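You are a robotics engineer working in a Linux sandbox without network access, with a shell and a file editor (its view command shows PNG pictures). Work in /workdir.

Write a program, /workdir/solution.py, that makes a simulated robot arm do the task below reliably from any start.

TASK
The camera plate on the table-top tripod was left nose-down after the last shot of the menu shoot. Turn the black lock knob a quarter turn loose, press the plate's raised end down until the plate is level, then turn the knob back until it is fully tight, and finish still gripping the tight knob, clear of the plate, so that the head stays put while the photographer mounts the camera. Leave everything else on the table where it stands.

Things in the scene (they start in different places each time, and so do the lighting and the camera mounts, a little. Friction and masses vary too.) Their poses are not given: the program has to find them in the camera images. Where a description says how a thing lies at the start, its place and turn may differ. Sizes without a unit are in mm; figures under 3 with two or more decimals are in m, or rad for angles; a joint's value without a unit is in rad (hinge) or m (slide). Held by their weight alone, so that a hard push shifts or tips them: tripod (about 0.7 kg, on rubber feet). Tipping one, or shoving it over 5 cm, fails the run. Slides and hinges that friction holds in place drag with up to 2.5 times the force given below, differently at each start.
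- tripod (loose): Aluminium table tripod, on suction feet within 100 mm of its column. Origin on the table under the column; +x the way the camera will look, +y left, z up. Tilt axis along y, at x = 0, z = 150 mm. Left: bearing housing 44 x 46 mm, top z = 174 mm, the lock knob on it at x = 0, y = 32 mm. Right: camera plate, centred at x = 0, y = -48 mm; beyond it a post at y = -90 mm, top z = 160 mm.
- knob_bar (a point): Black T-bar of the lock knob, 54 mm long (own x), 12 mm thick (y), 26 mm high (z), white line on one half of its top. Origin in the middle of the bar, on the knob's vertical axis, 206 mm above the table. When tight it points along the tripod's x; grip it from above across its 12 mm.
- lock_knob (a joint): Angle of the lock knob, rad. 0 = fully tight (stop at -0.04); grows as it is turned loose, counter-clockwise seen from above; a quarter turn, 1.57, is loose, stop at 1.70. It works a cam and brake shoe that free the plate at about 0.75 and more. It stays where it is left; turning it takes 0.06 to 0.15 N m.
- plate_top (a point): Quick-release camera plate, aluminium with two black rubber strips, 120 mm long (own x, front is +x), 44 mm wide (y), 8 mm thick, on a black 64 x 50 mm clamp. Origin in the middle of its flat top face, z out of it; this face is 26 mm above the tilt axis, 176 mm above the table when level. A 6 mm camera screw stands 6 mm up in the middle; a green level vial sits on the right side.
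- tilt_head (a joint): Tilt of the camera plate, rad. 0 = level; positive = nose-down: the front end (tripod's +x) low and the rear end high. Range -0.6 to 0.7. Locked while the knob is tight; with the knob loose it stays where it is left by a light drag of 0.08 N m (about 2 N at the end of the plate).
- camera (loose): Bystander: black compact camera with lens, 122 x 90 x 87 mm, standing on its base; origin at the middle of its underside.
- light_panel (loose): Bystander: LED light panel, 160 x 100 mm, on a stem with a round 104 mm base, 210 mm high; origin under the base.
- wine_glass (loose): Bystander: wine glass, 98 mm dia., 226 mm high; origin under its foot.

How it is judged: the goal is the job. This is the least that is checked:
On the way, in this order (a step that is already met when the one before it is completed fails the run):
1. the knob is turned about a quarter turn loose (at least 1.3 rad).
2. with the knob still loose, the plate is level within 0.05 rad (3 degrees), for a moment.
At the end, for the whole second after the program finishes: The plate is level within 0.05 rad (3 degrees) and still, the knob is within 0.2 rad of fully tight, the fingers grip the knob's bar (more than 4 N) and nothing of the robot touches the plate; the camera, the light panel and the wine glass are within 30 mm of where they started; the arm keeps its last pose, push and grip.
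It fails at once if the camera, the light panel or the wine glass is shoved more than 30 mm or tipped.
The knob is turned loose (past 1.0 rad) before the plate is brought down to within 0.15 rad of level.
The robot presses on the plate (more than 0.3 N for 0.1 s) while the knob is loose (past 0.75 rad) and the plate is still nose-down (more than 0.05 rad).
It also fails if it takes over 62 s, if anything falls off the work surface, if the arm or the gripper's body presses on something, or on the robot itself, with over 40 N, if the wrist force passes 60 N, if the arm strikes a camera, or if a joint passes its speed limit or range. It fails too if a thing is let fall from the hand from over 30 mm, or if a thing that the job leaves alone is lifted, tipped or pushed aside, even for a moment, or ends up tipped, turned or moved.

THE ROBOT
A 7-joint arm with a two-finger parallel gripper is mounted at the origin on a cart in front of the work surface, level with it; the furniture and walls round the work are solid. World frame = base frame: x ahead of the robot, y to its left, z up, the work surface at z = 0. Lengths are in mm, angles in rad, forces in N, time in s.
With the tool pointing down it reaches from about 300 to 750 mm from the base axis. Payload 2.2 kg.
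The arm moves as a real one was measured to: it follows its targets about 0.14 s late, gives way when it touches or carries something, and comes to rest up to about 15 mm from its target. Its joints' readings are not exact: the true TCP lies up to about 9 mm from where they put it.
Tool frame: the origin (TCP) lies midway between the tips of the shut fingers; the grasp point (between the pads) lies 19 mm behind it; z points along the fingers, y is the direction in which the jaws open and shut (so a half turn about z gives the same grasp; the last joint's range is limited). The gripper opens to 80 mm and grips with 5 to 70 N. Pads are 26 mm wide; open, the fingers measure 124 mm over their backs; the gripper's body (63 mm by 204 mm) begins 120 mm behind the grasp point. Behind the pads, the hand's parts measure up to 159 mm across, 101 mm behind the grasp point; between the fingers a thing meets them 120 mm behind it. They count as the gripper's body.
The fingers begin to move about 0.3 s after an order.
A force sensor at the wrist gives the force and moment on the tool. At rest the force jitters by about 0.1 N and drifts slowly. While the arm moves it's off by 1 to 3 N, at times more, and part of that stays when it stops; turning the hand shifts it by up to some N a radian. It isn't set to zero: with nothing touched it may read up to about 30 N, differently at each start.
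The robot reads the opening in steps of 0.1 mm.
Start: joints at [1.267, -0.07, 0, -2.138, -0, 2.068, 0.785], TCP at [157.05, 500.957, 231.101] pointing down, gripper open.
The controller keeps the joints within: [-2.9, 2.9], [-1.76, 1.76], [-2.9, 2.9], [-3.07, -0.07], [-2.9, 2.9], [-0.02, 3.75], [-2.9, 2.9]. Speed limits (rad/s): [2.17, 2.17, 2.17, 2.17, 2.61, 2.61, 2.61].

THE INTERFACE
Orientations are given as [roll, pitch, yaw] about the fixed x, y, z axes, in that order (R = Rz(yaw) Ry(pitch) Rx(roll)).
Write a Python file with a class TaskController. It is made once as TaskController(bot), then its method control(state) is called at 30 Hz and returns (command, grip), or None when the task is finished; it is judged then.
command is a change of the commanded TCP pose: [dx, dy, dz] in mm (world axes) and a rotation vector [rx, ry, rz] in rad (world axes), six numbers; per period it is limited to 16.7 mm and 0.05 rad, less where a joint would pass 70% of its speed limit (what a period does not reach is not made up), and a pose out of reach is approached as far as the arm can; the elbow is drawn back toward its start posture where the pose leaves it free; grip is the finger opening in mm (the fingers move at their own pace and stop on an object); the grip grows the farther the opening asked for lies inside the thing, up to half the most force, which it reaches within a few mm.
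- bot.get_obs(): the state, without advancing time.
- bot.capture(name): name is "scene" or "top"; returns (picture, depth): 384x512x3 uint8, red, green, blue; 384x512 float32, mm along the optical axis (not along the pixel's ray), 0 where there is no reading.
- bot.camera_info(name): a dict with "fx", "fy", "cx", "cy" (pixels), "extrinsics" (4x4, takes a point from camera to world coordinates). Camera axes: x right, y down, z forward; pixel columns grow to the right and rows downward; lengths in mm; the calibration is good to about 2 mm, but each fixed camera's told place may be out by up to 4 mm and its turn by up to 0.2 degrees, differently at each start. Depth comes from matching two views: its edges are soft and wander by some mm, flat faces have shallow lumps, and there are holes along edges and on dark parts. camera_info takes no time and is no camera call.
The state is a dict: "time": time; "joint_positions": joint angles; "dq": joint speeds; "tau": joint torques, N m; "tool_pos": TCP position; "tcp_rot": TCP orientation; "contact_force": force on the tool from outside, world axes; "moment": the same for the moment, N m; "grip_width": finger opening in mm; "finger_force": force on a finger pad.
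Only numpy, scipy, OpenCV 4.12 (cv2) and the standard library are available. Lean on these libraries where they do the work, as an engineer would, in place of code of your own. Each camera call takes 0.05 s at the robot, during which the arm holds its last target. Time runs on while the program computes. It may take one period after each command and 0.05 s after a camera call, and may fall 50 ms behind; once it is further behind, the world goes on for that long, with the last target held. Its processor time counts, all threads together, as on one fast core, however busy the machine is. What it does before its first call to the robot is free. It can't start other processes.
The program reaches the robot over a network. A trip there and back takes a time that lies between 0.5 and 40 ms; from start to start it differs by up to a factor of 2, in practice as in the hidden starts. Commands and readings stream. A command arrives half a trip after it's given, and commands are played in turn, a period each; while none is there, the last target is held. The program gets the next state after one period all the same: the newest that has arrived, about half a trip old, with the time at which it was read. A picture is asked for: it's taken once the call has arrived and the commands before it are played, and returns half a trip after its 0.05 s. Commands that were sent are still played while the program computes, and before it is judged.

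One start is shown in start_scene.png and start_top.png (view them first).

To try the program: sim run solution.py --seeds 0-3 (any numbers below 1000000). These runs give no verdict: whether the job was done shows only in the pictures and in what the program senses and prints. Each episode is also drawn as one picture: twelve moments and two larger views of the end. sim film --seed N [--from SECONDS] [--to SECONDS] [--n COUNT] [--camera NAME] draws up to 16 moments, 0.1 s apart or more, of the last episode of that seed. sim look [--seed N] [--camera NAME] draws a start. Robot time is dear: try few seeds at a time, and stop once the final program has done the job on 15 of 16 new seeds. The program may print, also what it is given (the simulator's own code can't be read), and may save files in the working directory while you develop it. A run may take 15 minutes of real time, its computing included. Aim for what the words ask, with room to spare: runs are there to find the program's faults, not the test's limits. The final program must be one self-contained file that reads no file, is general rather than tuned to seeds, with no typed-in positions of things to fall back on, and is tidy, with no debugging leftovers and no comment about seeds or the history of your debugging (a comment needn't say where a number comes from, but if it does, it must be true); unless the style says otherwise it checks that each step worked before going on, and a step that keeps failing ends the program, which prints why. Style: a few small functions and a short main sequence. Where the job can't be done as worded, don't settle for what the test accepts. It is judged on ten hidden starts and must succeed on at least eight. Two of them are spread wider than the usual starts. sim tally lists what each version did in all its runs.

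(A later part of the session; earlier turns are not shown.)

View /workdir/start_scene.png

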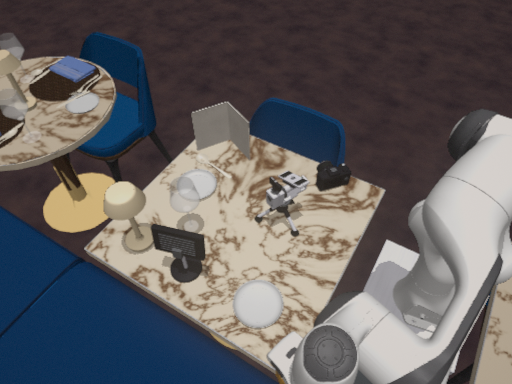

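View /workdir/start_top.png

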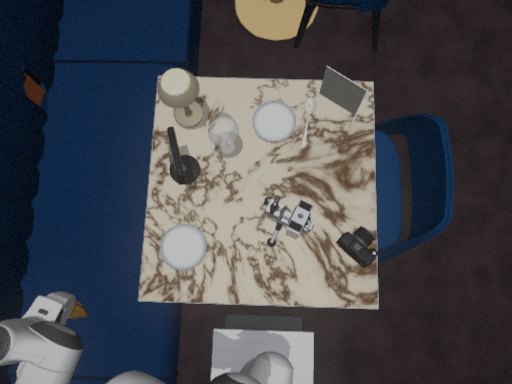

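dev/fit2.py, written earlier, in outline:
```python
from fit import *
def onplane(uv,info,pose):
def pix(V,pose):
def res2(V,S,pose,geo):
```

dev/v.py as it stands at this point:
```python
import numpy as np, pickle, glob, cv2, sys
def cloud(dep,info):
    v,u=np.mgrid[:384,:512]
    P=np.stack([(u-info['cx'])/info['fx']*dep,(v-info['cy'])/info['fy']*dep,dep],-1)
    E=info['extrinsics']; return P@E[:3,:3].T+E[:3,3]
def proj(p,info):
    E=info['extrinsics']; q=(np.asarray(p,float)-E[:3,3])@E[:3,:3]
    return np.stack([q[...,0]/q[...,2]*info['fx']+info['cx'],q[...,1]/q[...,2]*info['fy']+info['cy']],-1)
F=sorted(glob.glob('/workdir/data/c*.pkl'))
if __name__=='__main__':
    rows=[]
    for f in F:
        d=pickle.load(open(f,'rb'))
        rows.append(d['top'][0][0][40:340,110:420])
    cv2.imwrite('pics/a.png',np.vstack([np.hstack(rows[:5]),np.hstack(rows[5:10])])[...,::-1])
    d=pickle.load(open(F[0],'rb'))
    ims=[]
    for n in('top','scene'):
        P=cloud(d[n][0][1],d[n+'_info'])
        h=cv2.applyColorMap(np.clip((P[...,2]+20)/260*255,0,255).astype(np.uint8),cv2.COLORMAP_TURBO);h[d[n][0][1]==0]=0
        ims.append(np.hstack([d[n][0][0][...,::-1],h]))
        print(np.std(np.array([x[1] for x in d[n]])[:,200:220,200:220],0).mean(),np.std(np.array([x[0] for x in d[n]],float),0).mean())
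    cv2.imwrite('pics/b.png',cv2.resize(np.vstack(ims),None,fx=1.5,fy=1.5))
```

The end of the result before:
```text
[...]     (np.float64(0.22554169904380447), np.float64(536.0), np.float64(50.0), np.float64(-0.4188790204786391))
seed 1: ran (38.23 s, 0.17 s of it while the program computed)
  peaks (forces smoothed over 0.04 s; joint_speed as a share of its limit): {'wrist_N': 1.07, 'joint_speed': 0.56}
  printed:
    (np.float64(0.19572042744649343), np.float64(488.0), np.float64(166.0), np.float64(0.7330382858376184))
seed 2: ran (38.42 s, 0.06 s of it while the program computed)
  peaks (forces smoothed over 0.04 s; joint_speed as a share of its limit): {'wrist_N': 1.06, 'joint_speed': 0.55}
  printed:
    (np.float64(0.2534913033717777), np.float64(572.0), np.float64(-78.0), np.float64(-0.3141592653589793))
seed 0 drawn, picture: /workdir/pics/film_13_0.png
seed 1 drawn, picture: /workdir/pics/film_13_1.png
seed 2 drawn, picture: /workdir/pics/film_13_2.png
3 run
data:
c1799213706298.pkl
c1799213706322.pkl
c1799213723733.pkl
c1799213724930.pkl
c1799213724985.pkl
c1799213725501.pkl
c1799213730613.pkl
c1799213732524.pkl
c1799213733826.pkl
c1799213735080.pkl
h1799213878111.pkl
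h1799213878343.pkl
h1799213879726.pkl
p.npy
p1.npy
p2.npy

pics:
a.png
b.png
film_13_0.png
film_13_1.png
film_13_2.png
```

```bash
cd /workdir; cat > dev/hv.py <<'E'
from fit2 import *
H=sorted(glob.glob('data/h*.pkl'))
def plot(t,series,fn,W=1700,h=170):
    im=np.full((h*len(series),W,3),255,np.uint8)
    for k,(name,Y) in enumerate(series):
        Y=np.array(Y,float).reshape(len(t),-1);lo,hi=Y.min(),Y.max()+1e-9
        X=(t-t[0])/(t[-1]-t[0])*(W-1)
        for s in range(int(t[0])+1,int(t[-1])+1):
            x=int(np.interp(s,t,X));cv2.line(im,(x,k*h),(x,k*h+h),(225,)*3);cv2.putText(im,str(s),(x,k*h+h-2),0,.35,(99,)*3)
        y0=int(k*h+h-10-(0-lo)/(hi-lo)*(h-20))
        if lo<0<hi:cv2.line(im,(0,y0),(W,y0),(180,)*3)
        for j in range(Y.shape[1]):
            cv2.polylines(im,[np.c_[X,k*h+h-10-(Y[:,j]-lo)/(hi-lo)*(h-20)].astype(np.int32)],False,[(0,0,255),(0,160,0),(255,0,0)][j],1,cv2.LINE_AA)
        cv2.putText(im,'%s [%.3f, %.3f]'%(name,lo,hi),(5,k*h+15),0,.5,(0,0,0));cv2.line(im,(0,k*h),(W,k*h),(0,0,0))
    cv2.imwrite(fn,im)
if __name__=='__main__':
    rows=[]
    for f in H:
        log,shots=pickle.load(open(f,'rb'))
        for n in('scene','top'):
            ims=[]
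            for d in shots[1:]:
                u,v=proj(d['st']['tool_pos']+[0,0,10],d[n+'_info']).astype(int)
                ims.append(cv2.resize(d[n][0][0][v-40:v+40,u-36:u+36,::-1],None,fx=4,fy=4,interpolation=cv2.INTER_CUBIC))
            if n=='scene' or f==H[0]:rows.append(np.hstack(ims))
    cv2.imwrite('pics/a.png',np.vstack(rows))
    t=np.array([l[0]['time'] for l in log]);g=lambda k:np.array([l[0][k] for l in log])
    c=np.array([l[1] for l in log]);y=np.array([l[2] for l in log]);r=g('tcp_rot')
    er=(Rot.from_euler('xyz',r)*Rot.from_euler('xyz',np.c_[np.pi+0*y,0*y,y]).inv()).as_rotvec()
    plot(t,[('cmd',np.clip(c-c[-1],-60,60)),('err',np.clip(g('tool_pos')-c,-15,15)),('rot err',np.clip(er,-.06,.06)),('F',g('contact_force')-g('contact_force')[0]),('M',g('moment')-g('moment')[0]),('w',g('grip_width')),('ff',g('finger_force'))],'pics/b.png')
E
python3 dev/hv.py
```

View /workdir/pics/a.png

View /workdir/pics/b.png

View /workdir/pics/film_13_0.png

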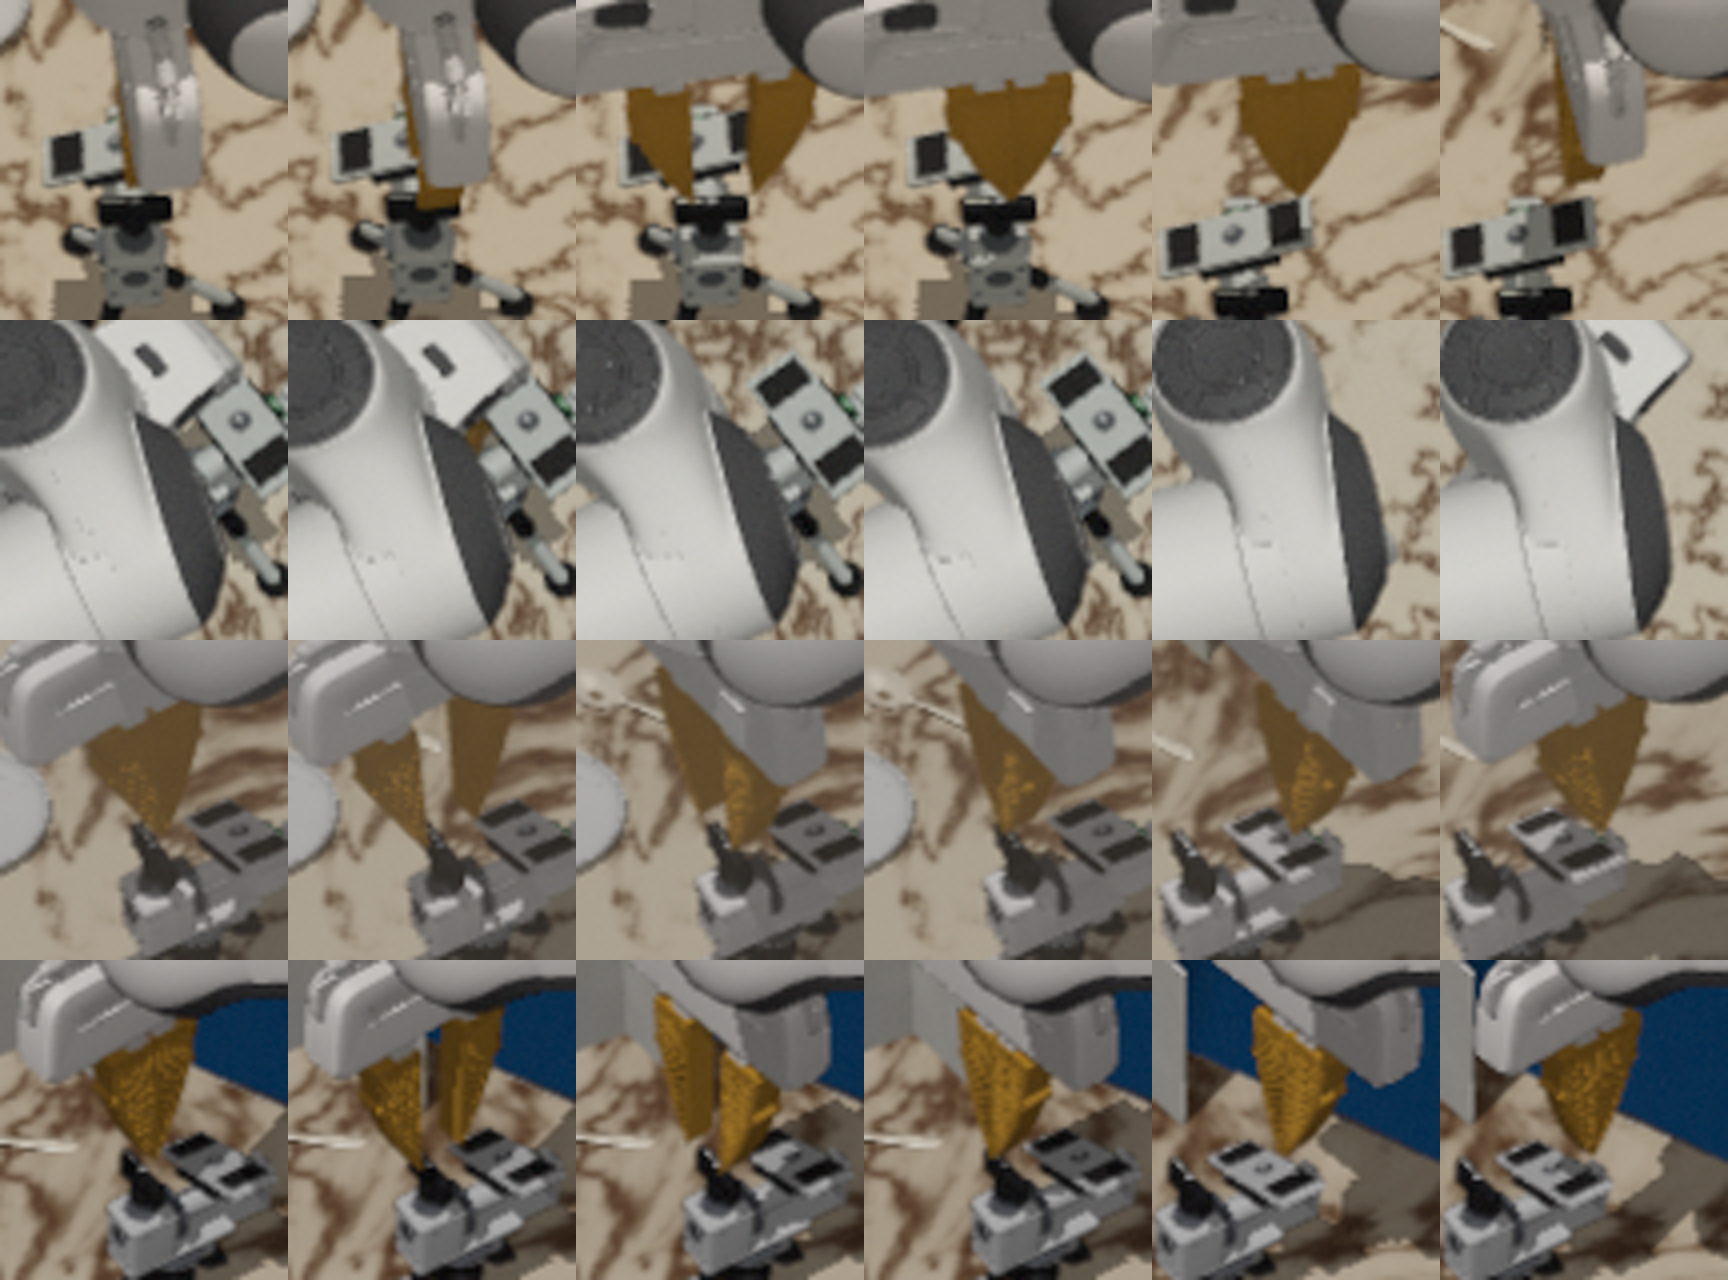

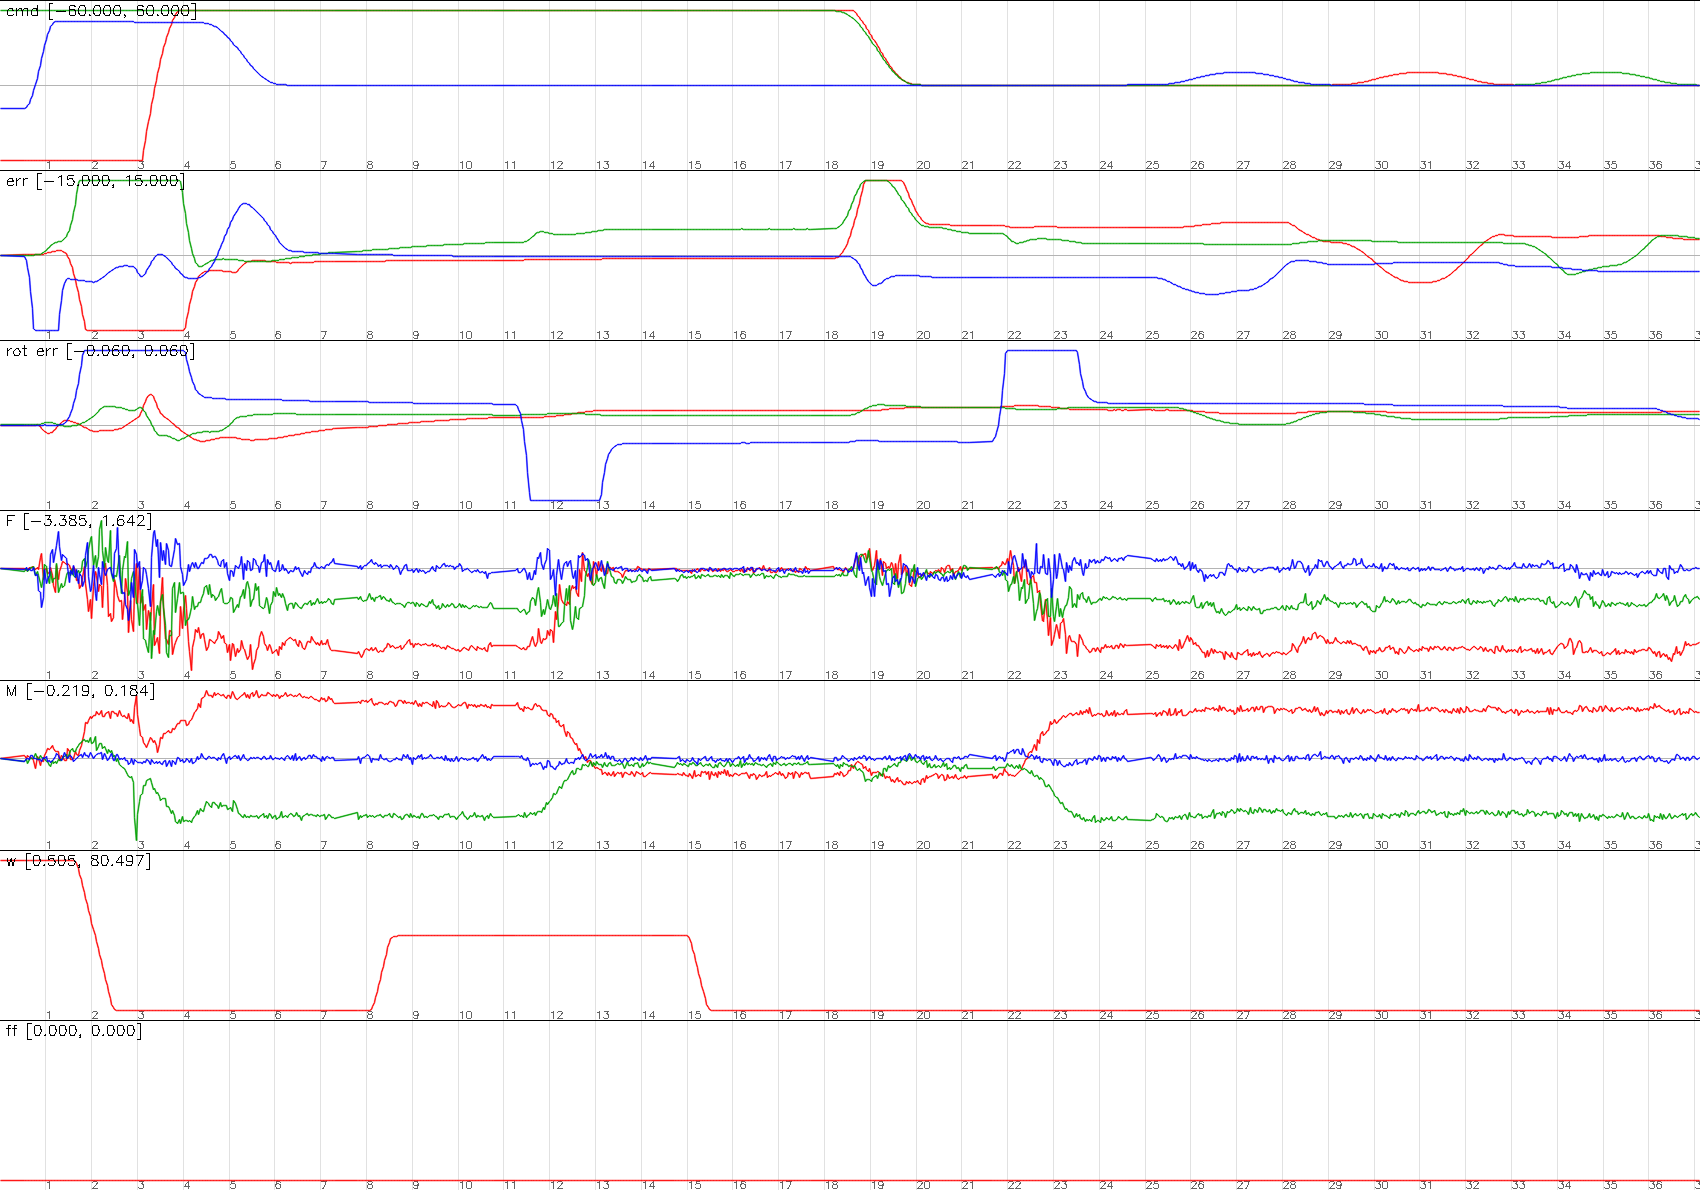

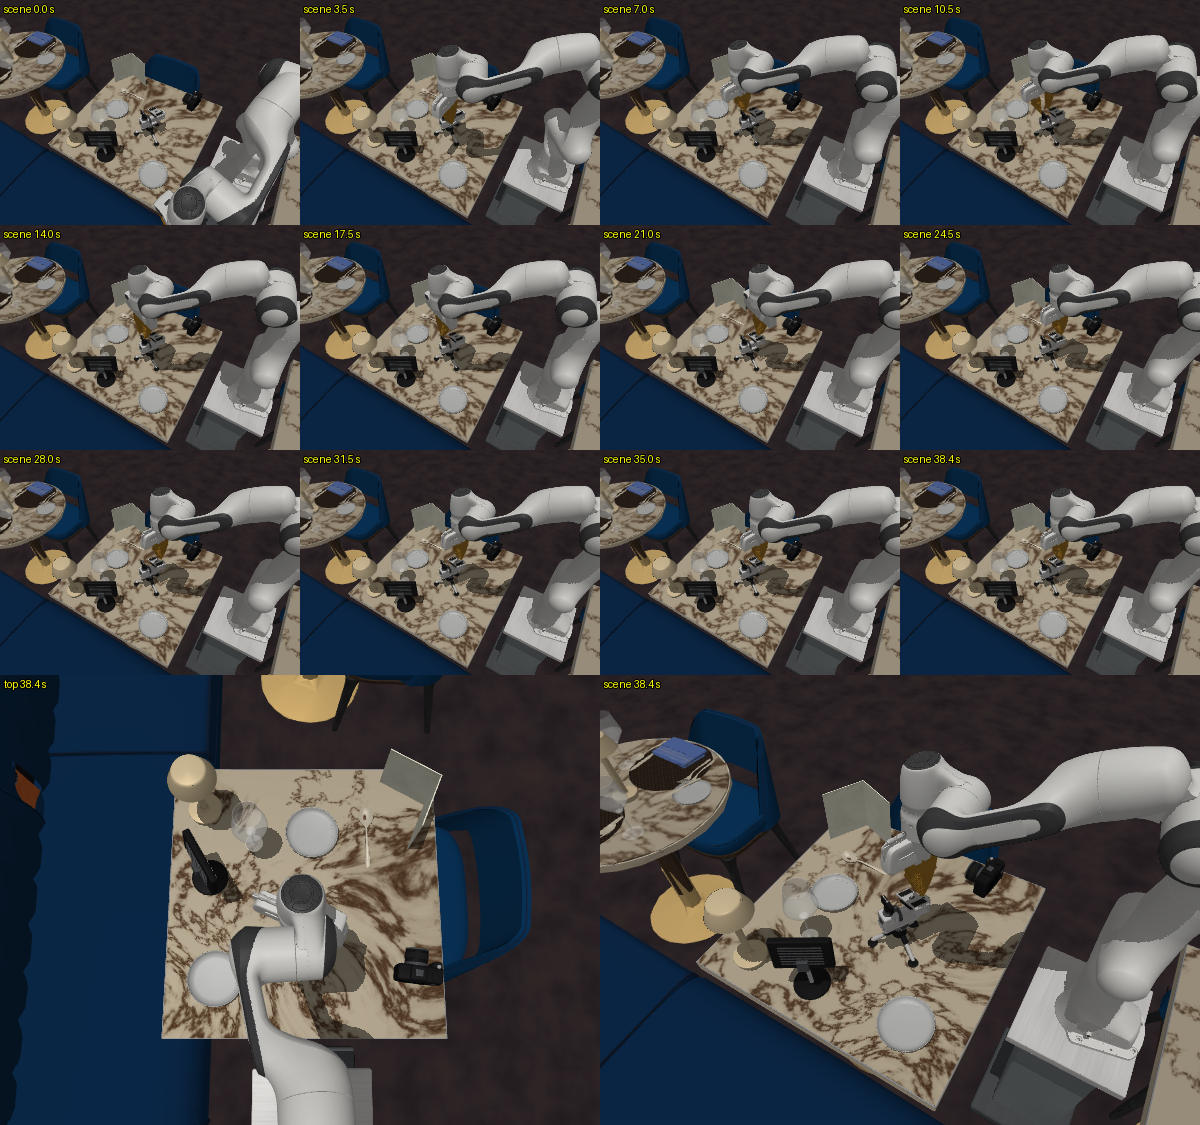

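```bash
cd /workdir; cat > dev/hv2.py <<'E'
from hv import *
rows=[]
for f in H:
    log,shots=pickle.load(open(f,'rb'));ims=[]
    for d in shots[1:]:
        V=view(d,'scene');st=d['st'];R=Rot.from_euler('xyz',st['tcp_rot']).as_matrix()
        q=(V['P']-st['tool_pos'])@R;rgb=V['rgb'];c=(rgb[...,0]-rgb[...,2])/(rgb.sum(2)+1)
        cam=(V['info']['extrinsics'][:3,3]-st['tool_pos'])@R
        m=(abs(q[...,0])<40)&(abs(q[...,1])<80)&(q[...,2]<20)&(q[...,2]>-130)&(c>.2)
        me=ni.binary_erosion(m,iterations=1)
        im=np.full((480,290,3),255,np.uint8)
        for p,e in zip(q[m],me[m]):
            col=(0,0,255) if e else (200,150,0)
            cv2.circle(im,(int(145+2*p[1]),int(250+2*p[2])),1,col,-1);cv2.circle(im,(int(145+2*p[1]),int(380+2*p[0])),1,col,-1)
        cv2.line(im,(145,0),(145,480),0);cv2.line(im,(0,250),(290,250),0);cv2.line(im,(0,380),(290,380),0)
        cv2.putText(im,str((cam/np.linalg.norm(cam)).round(2)),(0,12),0,.45,0);ims.append(im)
        print(cam.round(),np.median(c[me]).round(2),[np.median(q[me&(q[...,2]<-a)&(q[...,2]>-a-20)][:,0]).round(1) for a in(10,30,50,70)])
    rows.append(np.hstack(ims))
cv2.imwrite('pics/a.png',np.vstack(rows))
E
python3 dev/hv2.py
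```

View /workdir/pics/a.png

```text
[  92. -567. -885.] 0.4 [np.float64(nan), np.float64(14.3), np.float64(15.6), np.float64(nan)]
[  92. -567. -885.] 0.39 [np.float64(8.2), np.float64(5.2), np.float64(12.2), np.float64(nan)]
[ 571.   91. -884.] 0.39 [np.float64(13.2), np.float64(14.0), np.float64(14.8), np.float64(15.4)]
[ 567.   91. -885.] 0.39 [np.float64(14.3), np.float64(15.2), np.float64(15.6), np.float64(15.3)]
[ 655.  124. -885.] 0.4 [np.float64(13.4), np.float64(14.5), np.float64(15.4), np.float64(15.2)]
[ 145. -652. -885.] 0.39 [np.float64(12.0), np.float64(16.6), np.float64(17.7), np.float64(18.6)]
[-604. -372. -880.] 0.24 [np.float64(-19.6), np.float64(-20.0), np.float64(-20.8), np.float64(-20.9)]
[-604. -373. -880.] 0.24 [np.float64(-16.9), np.float64(-17.5), np.float64(-19.4), np.float64(-19.3)]
[ 356. -612. -880.] 0.24 [np.float64(6.8), np.float64(10.3), np.float64(10.4), np.float64(12.4)]
[ 356. -612. -880.] 0.24 [np.float64(14.4), np.float64(15.1), np.float64(15.2), np.float64(14.6)]
[ 430. -586. -876.] 0.26 [np.float64(13.3), np.float64(13.9), np.float64(15.1), np.float64(15.5)]
[-574. -448. -878.] 0.26 [np.float64(-18.4), np.float64(-19.7), np.float64(-20.2), np.float64(-19.5)]
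[-637. -551. -882.] 0.4 [np.float64(-16.5), np.float64(-16.0), np.float64(-17.5), np.float64(-17.9)]
[-640. -555. -877.] 0.4 [np.float64(-12.5), np.float64(-14.1), np.float64(-15.7), np.float64(-17.1)]
[ 537. -658. -873.] 0.39 [np.float64(19.5), np.float64(19.8), np.float64(21.0), np.float64(21.8)]
[ 537. -658. -873.] 0.39 [np.float64(25.8), np.float64(24.4), np.float64(23.2), np.float64(22.3)]
[ 614. -626. -872.] 0.39 [np.float64(24.9), np.float64(24.3), np.float64(24.8), np.float64(23.7)]
[-606. -634. -874.] 0.4 [np.float64(-16.1), np.float64(-15.1), np.float64(-15.7), np.float64(-15.7)]
```

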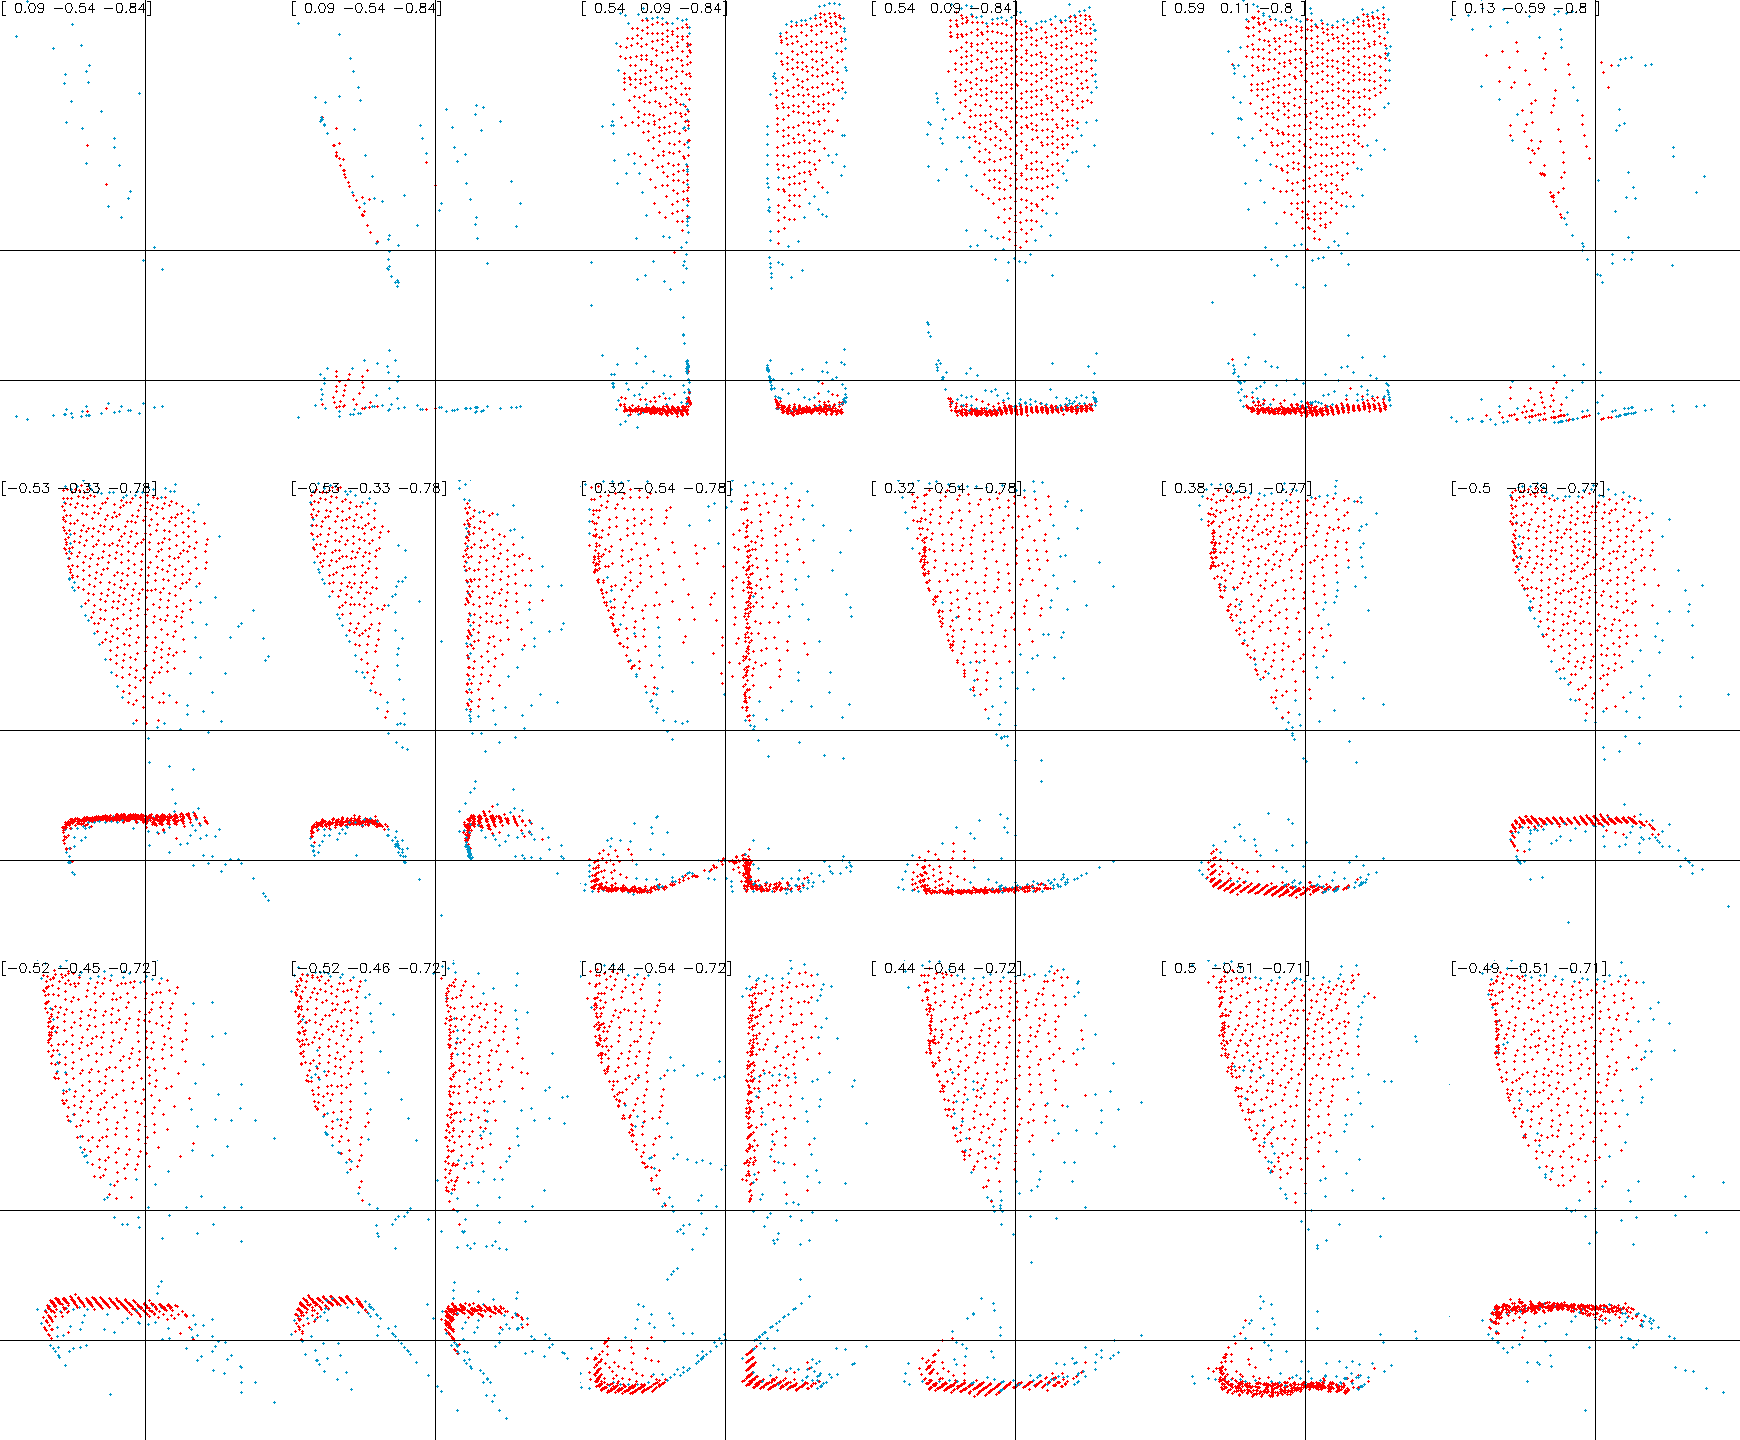

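```bash
cd /workdir; cat > solution.py <<'E'
"""Level a tripod's camera plate: loosen the knob, press the plate level, tighten the knob.

Lengths are in mm, angles in rad. A head pose is (x, y, yaw, tilt).
"""
from collections import deque, namedtuple

import cv2
import numpy as np
from scipy import ndimage, optimize, spatial, special
from scipy.spatial.transform import Rotation

# Tripod, in its own frame
AXIS_Z, PLATE_Y, PLATE_RISE = 150.0, -48.0, 26.0
STRIP_FROM, STRIP_TO, STRIP_HALF_WIDTH = 28.0, 52.0, 18.5
KNOB_Y, KNOB_TOP, BAR_THICKNESS = 32.0, 219.0, 12.0
KNOB_LOOSE, KNOB_STOP = np.pi / 2, -0.04

# Robot
RATE = 30
LAG_PERIODS = 5
SERVO_GAIN = 4.0
FINGER_HALF_WIDTH = 13.0
JAWS_OPEN, JAWS_SHUT = 36.0, 0.0

# Job
TRAVEL_Z, HOVER_Z, GRASP_Z = 300.0, 240.0, 199.0
PRESS_X, PRESS_Y = 49.0, 4.0
LEVEL_TOLERANCE = 0.02
MAX_PUSH = 20.0
TRIES = 3

View = namedtuple("View", "rgb points centre rays")


class Failed(Exception):
    """A step did not work."""


def turn_z(yaw):
    return Rotation.from_euler("z", yaw).as_matrix()


def nearest_half_turn(yaw, near):
    """The yaw that gives the same grasp and lies closest to `near`."""
    return near + (yaw - near + np.pi / 2) % np.pi - np.pi / 2


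def knob_point(head, z):
    return np.array([head[0], head[1], z]) + turn_z(head[2]) @ [0, KNOB_Y, 0]


def plate_frame(head):
    """Axes and origin of the plate's top face."""
    x, y, yaw, tilt = head
    axes = Rotation.from_euler("ZY", [yaw, tilt]).as_matrix()
    return axes, np.array([x, y, AXIS_Z]) + axes @ [0, PLATE_Y, PLATE_RISE]


# ---------------------------------------------------------------- seeing

def take_view(bot, name, frames=3):
    """Averaged picture with each pixel's world ray and point, the table top set to z = 0."""
    pictures, depths = zip(*(bot.capture(name) for _ in range(frames)))
    depth = np.sum(depths, axis=0) / np.count_nonzero(depths, axis=0).clip(1)
    depth[depth == 0] = np.nan
    info = bot.camera_info(name)
    pose = np.asarray(info["extrinsics"])
    v, u = np.indices(depth.shape)
    rays = np.dstack([(u - info["cx"]) / info["fx"], (v - info["cy"]) / info["fy"], np.ones(u.shape)])
    rays = rays @ pose[:3, :3].T
    points = pose[:3, 3] + rays * depth[..., None]
    table = (np.abs(points[..., 2]) < 15) & (np.hypot(points[..., 0] - 550, points[..., 1]) < 250)
    sink = np.array([0, 0, np.median(points[table, 2])])
    return View(np.mean(pictures, axis=0), points - sink, pose[:3, 3] - sink, rays)


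def search_head(view):
    """Rough head pose: slide a height model of the head over the table's height map at every yaw."""
    cell, corner, size, half, floor = 4.0, np.array([200, -450]), 220, 27, 100
    points = view.points[view.points[..., 2] > floor]
    cells = np.round((points[:, :2] - corner) / cell).astype(int)
    inside = ((cells >= 0) & (cells < size)).all(axis=1)
    heights = np.zeros((size, size), np.float32)
    np.maximum.at(heights, tuple(cells[inside].T), points[inside, 2].clip(max=260) - floor)

    tilt = 0.35
    x, y = np.mgrid[-half:half + 1, -half:half + 1] * cell
    model = np.zeros(x.shape, np.float32)
    axle, housing, bar = (15, -95, 32, 160), (22, 9, 55, 174), (27, 26, 38, KNOB_TOP)
    plate = (58, -70, -26, AXIS_Z + PLATE_RISE - tilt * x)
    for half_length, y_from, y_to, z in (axle, housing, bar, plate):
        np.copyto(model, z - floor, where=(np.abs(x) < half_length) & (y > y_from) & (y < y_to))

    matches = []
    for degrees in range(-180, 180, 6):
        turned = ndimage.rotate(model, degrees, reshape=False, order=1)
        cost, _, (col, row), _ = cv2.minMaxLoc(cv2.matchTemplate(heights, turned, cv2.TM_SQDIFF))
        matches.append((cost / np.sum(turned ** 2), row, col, degrees))
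    _, row, col, degrees = min(matches)
    return np.array([*(corner + (np.array([row, col]) + half) * cell), np.radians(degrees), tilt])


def hit_plate(centre, rays, head):
    """Where rays from `centre` meet the plate's top face, in the plate's x and y."""
    axes, origin = plate_frame(head)
    start, along = (centre - origin) @ axes, rays @ axes
    return start[:2] - along[..., :2] * start[2] / along[..., 2:]


def fit_strips(view, head, blur):
    """Head pose that best lays the plate's two black strips on the picture, and the misfit."""
    hits = hit_plate(view.centre, view.rays, head)
    x, y = np.abs(hits[..., 0]), np.abs(hits[..., 1])
    rows, cols = np.nonzero((x < 57) & (y < 20) & (x + y > 20))
    if len(rows) < 100:
        raise Failed("the plate is out of view")
    grey, rays = view.rgb[rows, cols].mean(axis=1), view.rays[rows, cols]
    steps = hits[rows + 1, cols] - hits[rows, cols], hits[rows, cols + 1] - hits[rows, cols]
    soft = blur * np.hypot(*steps).mean(axis=0)
    pixels = np.c_[rows, cols]
    nearby = np.exp(-spatial.distance.cdist(pixels, pixels, "sqeuclidean") / (2 * (4 * blur) ** 2))

    def band(value, low, high, sigma):
        return special.ndtr((value - low) / sigma) - special.ndtr((value - high) / sigma)

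    def misfit(params):
        px, py = hit_plate(view.centre, rays, params[:4]).T
        strips = band(np.abs(px), STRIP_FROM, STRIP_TO, soft[0])
        strips *= band(py, -STRIP_HALF_WIDTH, STRIP_HALF_WIDTH, soft[1])
        shade = 1 - params[4] * strips
        light = (nearby @ (grey * shade)) / (nearby @ shade ** 2)  # local, to allow for shadows
        return (grey / light - shade) / params[4]

    fit = optimize.least_squares(misfit, [*head, 0.7], x_scale=[1, 1, 0.02, 0.02, 0.05],
                                 loss="soft_l1", f_scale=0.05, ftol=1e-4, max_nfev=20)
    return fit.x[:4], fit.fun.std()


def measure_head(view, head):
    """Refine a head pose, from coarse to fine."""
    for blur in (2.0, 1.0, 0.6, 0.6):
        head, misfit = fit_strips(view, head, blur)
    if misfit > 0.16:
        raise Failed(f"the plate's strips were not recognised (misfit {misfit:.2f})")
    return head


def measure_fingers(view, state):
    """Horizontal step from the reported TCP to the shut orange fingers, seen face on."""
    axes = Rotation.from_euler("xyz", state["tcp_rot"]).as_matrix()
    local = (view.points - state["tool_pos"]) @ axes
    near = (np.abs(local - [0, 0, -55]) < [40, 70, 35]).all(axis=2)
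    orange = (view.rgb[..., 0] - view.rgb[..., 2]) / (view.rgb.sum(axis=2) + 1)
    if near.sum() < 150:
        raise Failed("the fingers were not seen")
    fingers = near & (orange > 0.6 * np.median(orange[near]))
    face = np.median(local[ndimage.binary_erosion(fingers, iterations=2), 0])
    side = np.sign((view.centre - state["tool_pos"]) @ axes[:, 0])
    step = axes @ [face - side * FINGER_HALF_WIDTH, local[fingers, 1].mean(), 0]
    if not np.linalg.norm(step) < 25:
        raise Failed("the fingers were not seen where the arm reports them")
    return step * [1, 1, 0]


# ---------------------------------------------------------------- moving

class Arm:
    """Servo for the downward-pointing hand. Its moves are generators of (command, grip)."""

    def __init__(self, state):
        self.state = state
        self.grip = state["grip_width"]
        self.offset = np.zeros(3)  # true TCP minus reported TCP
        self.goals = deque([np.r_[state["tool_pos"], state["tcp_rot"][2]]], maxlen=LAG_PERIODS)
        self.forces = deque([state["contact_force"]], maxlen=8)
        self.rest_force = state["contact_force"]

    def sense(self, state):
        self.state = state
        self.forces.append(state["contact_force"])

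    @property
    def position(self):
        return self.state["tool_pos"] + self.offset

    @property
    def goal(self):
        return self.goals[-1] + np.r_[self.offset, 0]

    @property
    def push(self):
        return np.mean(list(self.forces)[-2:], axis=0) - self.rest_force

    def tare(self):
        self.rest_force = np.mean(self.forces, axis=0)

    def error(self):
        """Distance and turn from the hand to the goal that it should have reached by now."""
        due = self.goals[0]
        turn = Rotation.from_euler("xyz", [np.pi, 0, due[3]]) * Rotation.from_euler("xyz", self.state["tcp_rot"]).inv()
        return np.r_[due[:3] - self.state["tool_pos"], turn.as_rotvec()]

    def step(self, goal):
        """One period toward (x, y, z, yaw); integral feedback takes out sag and joint friction."""
        goal = goal - np.r_[self.offset, 0]
        change = goal - self.goals[-1]
        command = np.r_[change[:3], 0, 0, change[3]] + self.error() * SERVO_GAIN / RATE
        self.goals.append(goal)
        yield command, self.grip
        if np.linalg.norm(self.push) > MAX_PUSH:
            raise Failed(f"the hand met a force of {np.linalg.norm(self.push):.0f} N")

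    def follow(self, path, seconds):
        """Run smoothly along path(0) .. path(1)."""
        for phase in np.linspace(0, np.pi, int(seconds * RATE) + 1)[1:]:
            yield from self.step(path((1 - np.cos(phase)) / 2))

    def move(self, point, yaw=None, speed=150.0, spin=1.0):
        start = self.goal
        span = np.r_[point, start[3] if yaw is None else yaw] - start
        seconds = 0.3 + max(np.linalg.norm(span[:3]) / speed, abs(span[3]) / spin)
        yield from self.follow(lambda share: start + share * span, seconds)

    def wait(self, seconds):
        for _ in range(int(seconds * RATE)):
            yield from self.step(self.goal)

    def settle(self, tolerance=1.0):
        yield from self.wait(0.3)
        for _ in range(int(1.2 * RATE)):
            if np.linalg.norm(self.error()[:3]) < tolerance:
                return
            yield from self.step(self.goal)
        if np.linalg.norm(self.error()[:3]) > 5:
            raise Failed("the arm did not reach its goal")

    def rise(self, z):
        yield from self.move([*self.goal[:2], z], speed=80)


# ---------------------------------------------------------------- the job

def find_head(bot):
    """The head pose as the scene camera sees it; that camera also measures the hand."""
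    top = take_view(bot, "top")
    head = measure_head(top, search_head(top))
    return measure_head(take_view(bot, "scene"), head)


def calibrate_hand(bot, arm, head):
    """Find the TCP's offset: sideways by looking at the fingers, in height by touching the knob."""
    to_camera = np.asarray(bot.camera_info("scene")["extrinsics"])[:3, 3] - knob_point(head, 0)
    facing = nearest_half_turn(np.arctan2(to_camera[1], to_camera[0]), np.arctan2(head[1], head[0]))
    arm.grip = JAWS_SHUT
    yield from arm.rise(TRAVEL_Z)
    yield from arm.move(knob_point(head, TRAVEL_Z), facing, speed=250)
    yield from arm.move(knob_point(head, HOVER_Z), speed=80)
    yield from arm.settle()
    arm.offset = measure_fingers(take_view(bot, "scene"), bot.get_obs())
    yield from arm.move(knob_point(head, KNOB_TOP + 14), speed=30)
    yield from arm.settle(2)
    arm.tare()
    while arm.push[2] < 1.5:
        if arm.position[2] < KNOB_TOP - 13:
            raise Failed("the fingertips did not meet the top of the knob")
        yield from arm.step(arm.goal - [0, 0, 8 / RATE, 0])
    arm.offset[2] = KNOB_TOP - arm.state["tool_pos"][2]
    yield from arm.rise(HOVER_Z)


def holds_bar(arm):
    return abs(arm.state["grip_width"] - BAR_THICKNESS) < 4 and arm.state["finger_force"] > 8


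def knob_yaw(head, angle):
    """Hand yaw for the knob at `angle`, such that the last joint has room for the whole turn."""
    return nearest_half_turn(head[2], np.arctan2(head[1], head[0])) + angle


def grip_knob(arm, head, angle):
    for _ in range(TRIES):
        arm.grip = JAWS_OPEN
        yield from arm.move(knob_point(head, HOVER_Z), knob_yaw(head, angle))
        yield from arm.wait(0.3)
        yield from arm.move(knob_point(head, GRASP_Z), speed=40)
        yield from arm.settle(0.7)
        arm.tare()
        arm.grip = JAWS_SHUT
        yield from arm.wait(1.0)
        if holds_bar(arm):
            return
        yield from release_knob(arm)
    raise Failed("the fingers did not get hold of the knob's bar")


def release_knob(arm):
    arm.grip = JAWS_OPEN
    yield from arm.wait(0.7)
    yield from arm.rise(HOVER_Z)


def turn_knob(arm, head, angle):
    yield from arm.move(arm.goal[:3], knob_yaw(head, angle), spin=0.6)
    yield from arm.wait(0.4)
    if not holds_bar(arm) or abs(arm.error()[5]) > 0.08:
        raise Failed("the knob did not turn with the hand")


def press_plate(arm, head):
    """With shut fingers, carry the plate's raised end along its arc down to level."""
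    def fingertip(tilt):
        axes, origin = plate_frame([*head[:3], tilt])
        return np.r_[origin + axes @ [-np.sign(head[3]) * PRESS_X, PRESS_Y, 0], arm.goal[3]]

    clear = head[3] + np.sign(head[3]) * 0.15
    arm.grip = JAWS_SHUT
    yield from arm.move([*fingertip(clear)[:2], HOVER_Z])
    yield from arm.move(fingertip(clear)[:3], speed=50)
    yield from arm.settle()
    arm.tare()
    yield from arm.follow(lambda share: fingertip(clear * (1 - share)), 1.5 + 4 * abs(clear))
    yield from arm.wait(0.4)
    yield from arm.rise(HOVER_Z)


def level_plate(bot, arm, head):
    """Press and look until the plate is level; returns the head pose last seen."""
    for _ in range(TRIES):
        yield from press_plate(arm, head)
        yield from arm.move(plate_frame(head)[1] * [1, 1, 0] + [0, -60, HOVER_Z + 20])
        yield from arm.wait(0.2)
        head = measure_head(take_view(bot, "scene"), [*head[:3], 0])
        print(f"tilt after pressing: {head[3]:+.3f} rad", head.round(3))
        if abs(head[3]) < LEVEL_TOLERANCE:
            return head
    raise Failed("the plate would not come level")


def job(bot, arm):
    head = find_head(bot)
    print("head", head.round(3))
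    yield from calibrate_hand(bot, arm, head)
    print("offset", arm.offset.round(1))
    yield from grip_knob(arm, head, 0)
    yield from turn_knob(arm, head, KNOB_LOOSE)
    yield from release_knob(arm)
    head = yield from level_plate(bot, arm, head)
    yield from grip_knob(arm, head, KNOB_LOOSE)
    yield from turn_knob(arm, head, KNOB_STOP)


class TaskController:
    def __init__(self, bot):
        self.arm = Arm(bot.get_obs())
        self.steps = job(bot, self.arm)

    def control(self, state):
        self.arm.sense(state)
        try:
            return next(self.steps, None)
        except Failed as reason:
            print(f"Stopped at {state['time']:.1f} s: {reason}")
            return None
E
cat > dev/off.py <<'E'
import sys,pickle,glob,time,numpy as np
sys.path.insert(0,'/workdir');import solution as S
np.set_printoptions(suppress=True,precision=3,linewidth=170)
class B:
    def __init__(s,d):s.d=d;s.i=0
    def capture(s,n):s.i+=1;return s.d[n][s.i%len(s.d[n])]
    def camera_info(s,n):return s.d[n+'_info']
def mh(v,h):
    for b in(2,1,.6,.6):h,m=S.fit_strips(v,h,b)
    return np.r_[h,m]
if __name__=='__main__':
  for f in sorted(glob.glob('data/c*.pkl')):
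    b=B(pickle.load(open(f,'rb')));t=time.process_time();v=S.take_view(b,'top');t1=time.process_time();c=S.search_head(v);t2=time.process_time();h=mh(v,c);t3=time.process_time()
    print(c,h,mh(S.take_view(b,'scene'),h[:4]),np.diff([t,t1,t2,t3]))
  for f in sorted(glob.glob('data/h*.pkl')):
    log,sh=pickle.load(open(f,'rb'));b=B(sh[0]);h=S.find_head(b);print(h)
    for d in sh[1:]:
        v=S.take_view(B(d),'scene');print('   ',mh(v,h)-np.r_[h,0],S.measure_fingers(v,d['st']) if d['st']['grip_width']<5 and d is not sh[1] and d is not sh[6] else '')
E
OMP_NUM_THREADS=1 python3 dev/off.py
```

```text
[536.     50.     -0.419   0.35 ] [607.914 117.426  -1.666   0.069   0.298] [595.42   87.331  -2.076  -0.33    0.235] [0.02  0.038 0.072]
[488.    166.      0.628   0.35 ] [486.703 167.55    0.634   0.322   0.045] [492.31  163.607   0.641   0.314   0.049] [0.011 0.037 0.039]
Traceback (most recent call last):
  File "/workdir/dev/off.py", line 14, in <module>
    print(c,h,mh(S.take_view(b,'scene'),h[:4]),np.diff([t,t1,t2,t3]))
              ~~^^^^^^^^^^^^^^^^^^^^^^^^^^^^^^
  File "/workdir/dev/off.py", line 9, in mh
    for b in(2,1,.6,.6):h,m=S.fit_strips(v,h,b)
                            ~~~~~~~~~~~~^^^^^^^
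  File "/workdir/solution.py", line 116, in fit_strips
    raise Failed("the plate is out of view")
solution.Failed: the plate is out of view
```

```bash
cd /workdir; python3 - <<'E'
s=open('solution.py').read()
s=s.replace('''    fit = optimize.least_squares(misfit, [*head, 0.7], x_scale=[1, 1, 0.02, 0.02, 0.05],
                                 loss="soft_l1", f_scale=0.05, ftol=1e-4, max_nfev=20)
''','''    start, reach = np.r_[head, 0.7], np.array([6, 6, 0.1, 0.15, 0.2])
    fit = optimize.least_squares(misfit, start, bounds=(start - reach, start + reach), x_scale=reach,
                                 loss="soft_l1", f_scale=0.1, ftol=1e-3, max_nfev=15)
''').replace("(2.0, 1.0, 0.6, 0.6)","BLURS").replace("TRIES = 3\n","TRIES = 3\nBLURS = (1.5, 1.5, 1.0, 0.6, 0.6)\n")
open('solution.py','w').write(s)
E
sed -i 's/for b in(2,1,.6,.6)/for b in S.BLURS/' dev/off.py;  OMP_NUM_THREADS=1 python3 dev/off.py
```

```text
[536.     50.     -0.419   0.35 ] [535.024  52.204  -0.532   0.451   0.04 ] [526.394  53.03   -0.549   0.456   0.067] [0.015 0.039 0.052]
[488.    166.      0.628   0.35 ] [486.729 167.558   0.634   0.321   0.045] [492.305 163.627   0.639   0.316   0.048] [0.011 0.037 0.054]
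[ 600.    -146.       0.314    0.35 ] [ 599.067 -144.386    0.219    0.26     0.045] [ 601.668 -143.32     0.215    0.259    0.053] [0.009 0.037 0.05 ]
[552.    -82.     -0.733   0.35 ] [552.39  -78.654  -0.79    0.402   0.037] [556.741 -78.605  -0.785   0.398   0.056] [0.009 0.038 0.056]
[528.   130.     0.     0.35] [528.052 129.099  -0.064   0.256   0.042] [530.689 130.162  -0.061   0.253   0.043] [0.008 0.038 0.06 ]
[576.    -78.     -0.314   0.35 ] [574.755 -74.694  -0.452   0.39    0.049] [567.703 -65.935  -0.444   0.397   0.063] [0.011 0.039 0.053]
[628.     62.     -0.314   0.35 ] [628.19   62.303  -0.31    0.495   0.052] [632.256  63.203  -0.3     0.488   0.067] [0.008 0.038 0.048]
[596.    126.     -0.524   0.35 ] [592.676 127.669  -0.506   0.318   0.04 ] [588.244 129.309  -0.513   0.321   0.057] [0.009 0.039 0.062]
[500.     90.      0.524   0.35 ] [497.988  88.669   0.501   0.471   0.051] [503.492  89.871   0.505   0.463   0.054] [0.015 0.038 0.053]
[688.     26.      0.314   0.35 ] [687.397  25.368   0.238   0.423   0.053] [679.135  27.421   0.245   0.429   0.054] [0.008 0.038 0.049]
[492.305 163.628   0.639   0.316]
    [-1.456  6.606  0.009 -0.21   0.196] 
    [-1.47   6.562  0.01  -0.211  0.192] 
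    [ 1.135  0.912 -0.003 -0.026  0.182] 
    [-1.837  0.235  0.06  -0.128  0.215] [ 0.178  3.218 -0.   ]
    [-0.195  0.326  0.004 -0.014  0.063] [ 1.773  4.46  -0.   ]
    [ 0.032  0.013  0.    -0.     0.058] 
[526.394  53.03   -0.549   0.456]
    [-0.159  0.481  0.006  0.     0.065] 
    [-0.067  0.414  0.006  0.     0.065] 
    [ 0.127 -0.009 -0.004 -0.     0.071] 
    [-0.108  0.523  0.006 -0.     0.064] [-13.86    8.933  -0.   ]
    [ 0.009  0.549  0.007 -0.003  0.09 ] [-13.605   8.638   0.   ]
    [-0.339  0.302  0.008 -0.003  0.097] 
[567.703 -65.935  -0.444   0.397]
    [-0.112  0.207  0.004  0.003  0.096] 
    [-0.238  0.13   0.006  0.003  0.096] 
    [ 1.005 -0.491 -0.008 -0.009  0.122] 
    [-0.291 -0.368  0.     0.006  0.086] [-7.514 14.061  0.   ]
    [-1.028 -0.189  0.015  0.002  0.08 ] [-6.748 14.737  0.   ]
    [-0.287  0.009  0.008  0.005  0.096]
```

```bash
cd /workdir; cat > dev/tail.py <<'E'

import pickle, time
np.set_printoptions(suppress=True,precision=3)
_job=job
def job(bot,arm):
    t0=take_view(bot,'top');h0=measure_head(t0,search_head(t0))
    arm.h0=h0
    yield from _job(bot,arm)
    yield from arm.wait(1)
    print('done at',round(arm.state['time']-1,1),'ff',round(arm.state['finger_force'],1),'w',arm.state['grip_width'])
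    yield from release_knob(arm)
    yield from arm.rise(300)
    yield from arm.move([330,-250,330],speed=300)
    yield from arm.wait(.3)
    t1=take_view(bot,'top');h1=measure_head(t1,[*h0[:3],0]);s1=measure_head(take_view(bot,'scene'),h1)
    def ka(v,h):
        k=knob_point(h,0);g=v.rgb.mean(2);t=(KNOB_TOP-v.centre[2])/v.rays[...,2:];p=(v.centre+v.rays*t-k)@turn_z(h[2])
        m=(p[...,0]>5)&(p[...,0]<25)&(abs(p[...,1])<3.5);w=(g[m]-g[m].min()-20).clip(0)
        X,Y=np.meshgrid(np.arange(-45,45,.25),np.arange(-30,30,.25));W=np.dstack([X,Y,0*X+KNOB_TOP])@turn_z(h[2]).T+k
        i=bot.camera_info('top');q=(W-v.centre)@i['extrinsics'][:3,:3]
        return cv2.remap(v.rgb.astype(np.uint8),(q[...,0]/q[...,2]*i['fx']+i['cx']).astype('f4'),(q[...,1]/q[...,2]*i['fy']+i['cy']).astype('f4'),cv2.INTER_CUBIC)
    arm.pic=np.vstack([ka(t0,h0),ka(t1,h1)])
    print('CHECK moved',(h1-h0)[:3],'tilt top %.3f scene %.3f'%(h1[3],s1[3]))
_TC=TaskController
class TaskController(_TC):
    log=[]
    def control(self,st):
        r=super().control(st)
        g=self.steps;names=[]
        while g is not None and getattr(g,'gi_frame',None):names.append(g.gi_code.co_name);g=g.gi_yieldfrom
        self.log.append((st,self.arm.goals[-1].copy(),self.arm.error(),names,self.arm.offset.copy()))
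        if r is None:
            tag='%d_%d'%tuple(self.arm.h0[:2]);print('tag',tag)
            pickle.dump((self.log,self.arm.h0,getattr(self.arm,'pic',None)),open('/workdir/data/r%s.pkl'%tag,'wb'))
        return r
E
cat > dev/go.sh <<'E'
cat solution.py dev/tail.py > dev/try.py; sim run dev/try.py --seeds $1
E
cat > dev/pl.py <<'E'
from hv import *
log,h0,pic=pickle.load(open('data/r%s.pkl'%sys.argv[1],'rb'))
a,b=(float(sys.argv[2]),float(sys.argv[3])) if len(sys.argv)>2 else (4,99)
log=[l for l in log if a<l[0]['time']<b and len(l[3])>1 and l[3][1]!='move']
t=np.array([l[0]['time'] for l in log]);g=lambda k:np.array([l[0][k] for l in log])
R=Rot.from_euler('z',h0[2]).as_matrix();e=np.array([l[2] for l in log])
prev=None
for l in log:
    n=l[3][2:4]
    if n[:1]!=prev:print(round(l[0]['time'],1),n,end='; ');prev=n[:1]
F=g('contact_force');M=g('moment');k=np.searchsorted(t,t[0]+2)
plot(t,[('pos',np.clip((g('tool_pos')+np.array([l[4] for l in log])-[*h0[:2],200])@R,-70,70)),('err',np.clip(e[:,:3]@R,-5,5)),('rot err',np.clip(e[:,3:],-.06,.06)),('F',(F-F[k])@R),('Mz',M[:,2]-M[k,2]),('w',np.clip(g('grip_width'),8,18)),('ff',g('finger_force'))],'pics/b.png')
E
sh dev/go.sh 0-1
```

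```text
seed 0: ran (45.8 s, 0.52 s of it while the program computed)
  peaks (forces smoothed over 0.04 s; joint_speed as a share of its limit): {'wrist_N': 4.52, 'joint_speed': 0.36}
  printed:
    head [526.443  52.974  -0.549   0.456]
    offset [-7.2  4.6 -3. ]
    tilt after pressing: +0.018 rad [525.949  55.916  -0.497   0.018]
    done at 38.4 ff 35.1 w 9.898
    CHECK moved [-3.765  3.873  0.041] tilt top 0.015 scene 0.009
    tag 535_52
seed 1: ran (46.02 s, 0.53 s of it while the program computed)
  peaks (forces smoothed over 0.04 s; joint_speed as a share of its limit): {'wrist_N': 7.27, 'joint_speed': 0.53}
  printed:
    head [492.31  163.615   0.639   0.316]
    offset [-1.4  3.2 -2.6]
    tilt after pressing: -0.010 rad [492.623 163.668   0.635  -0.01 ]
    done at 38.4 ff 35.2 w 9.898
    CHECK moved [-0.368  0.41  -0.007] tilt top -0.012 scene 0.005
    tag 486_167
seed 0 drawn, picture: /workdir/pics/film_15_0.png
seed 1 drawn, picture: /workdir/pics/film_15_1.png
2 run
```

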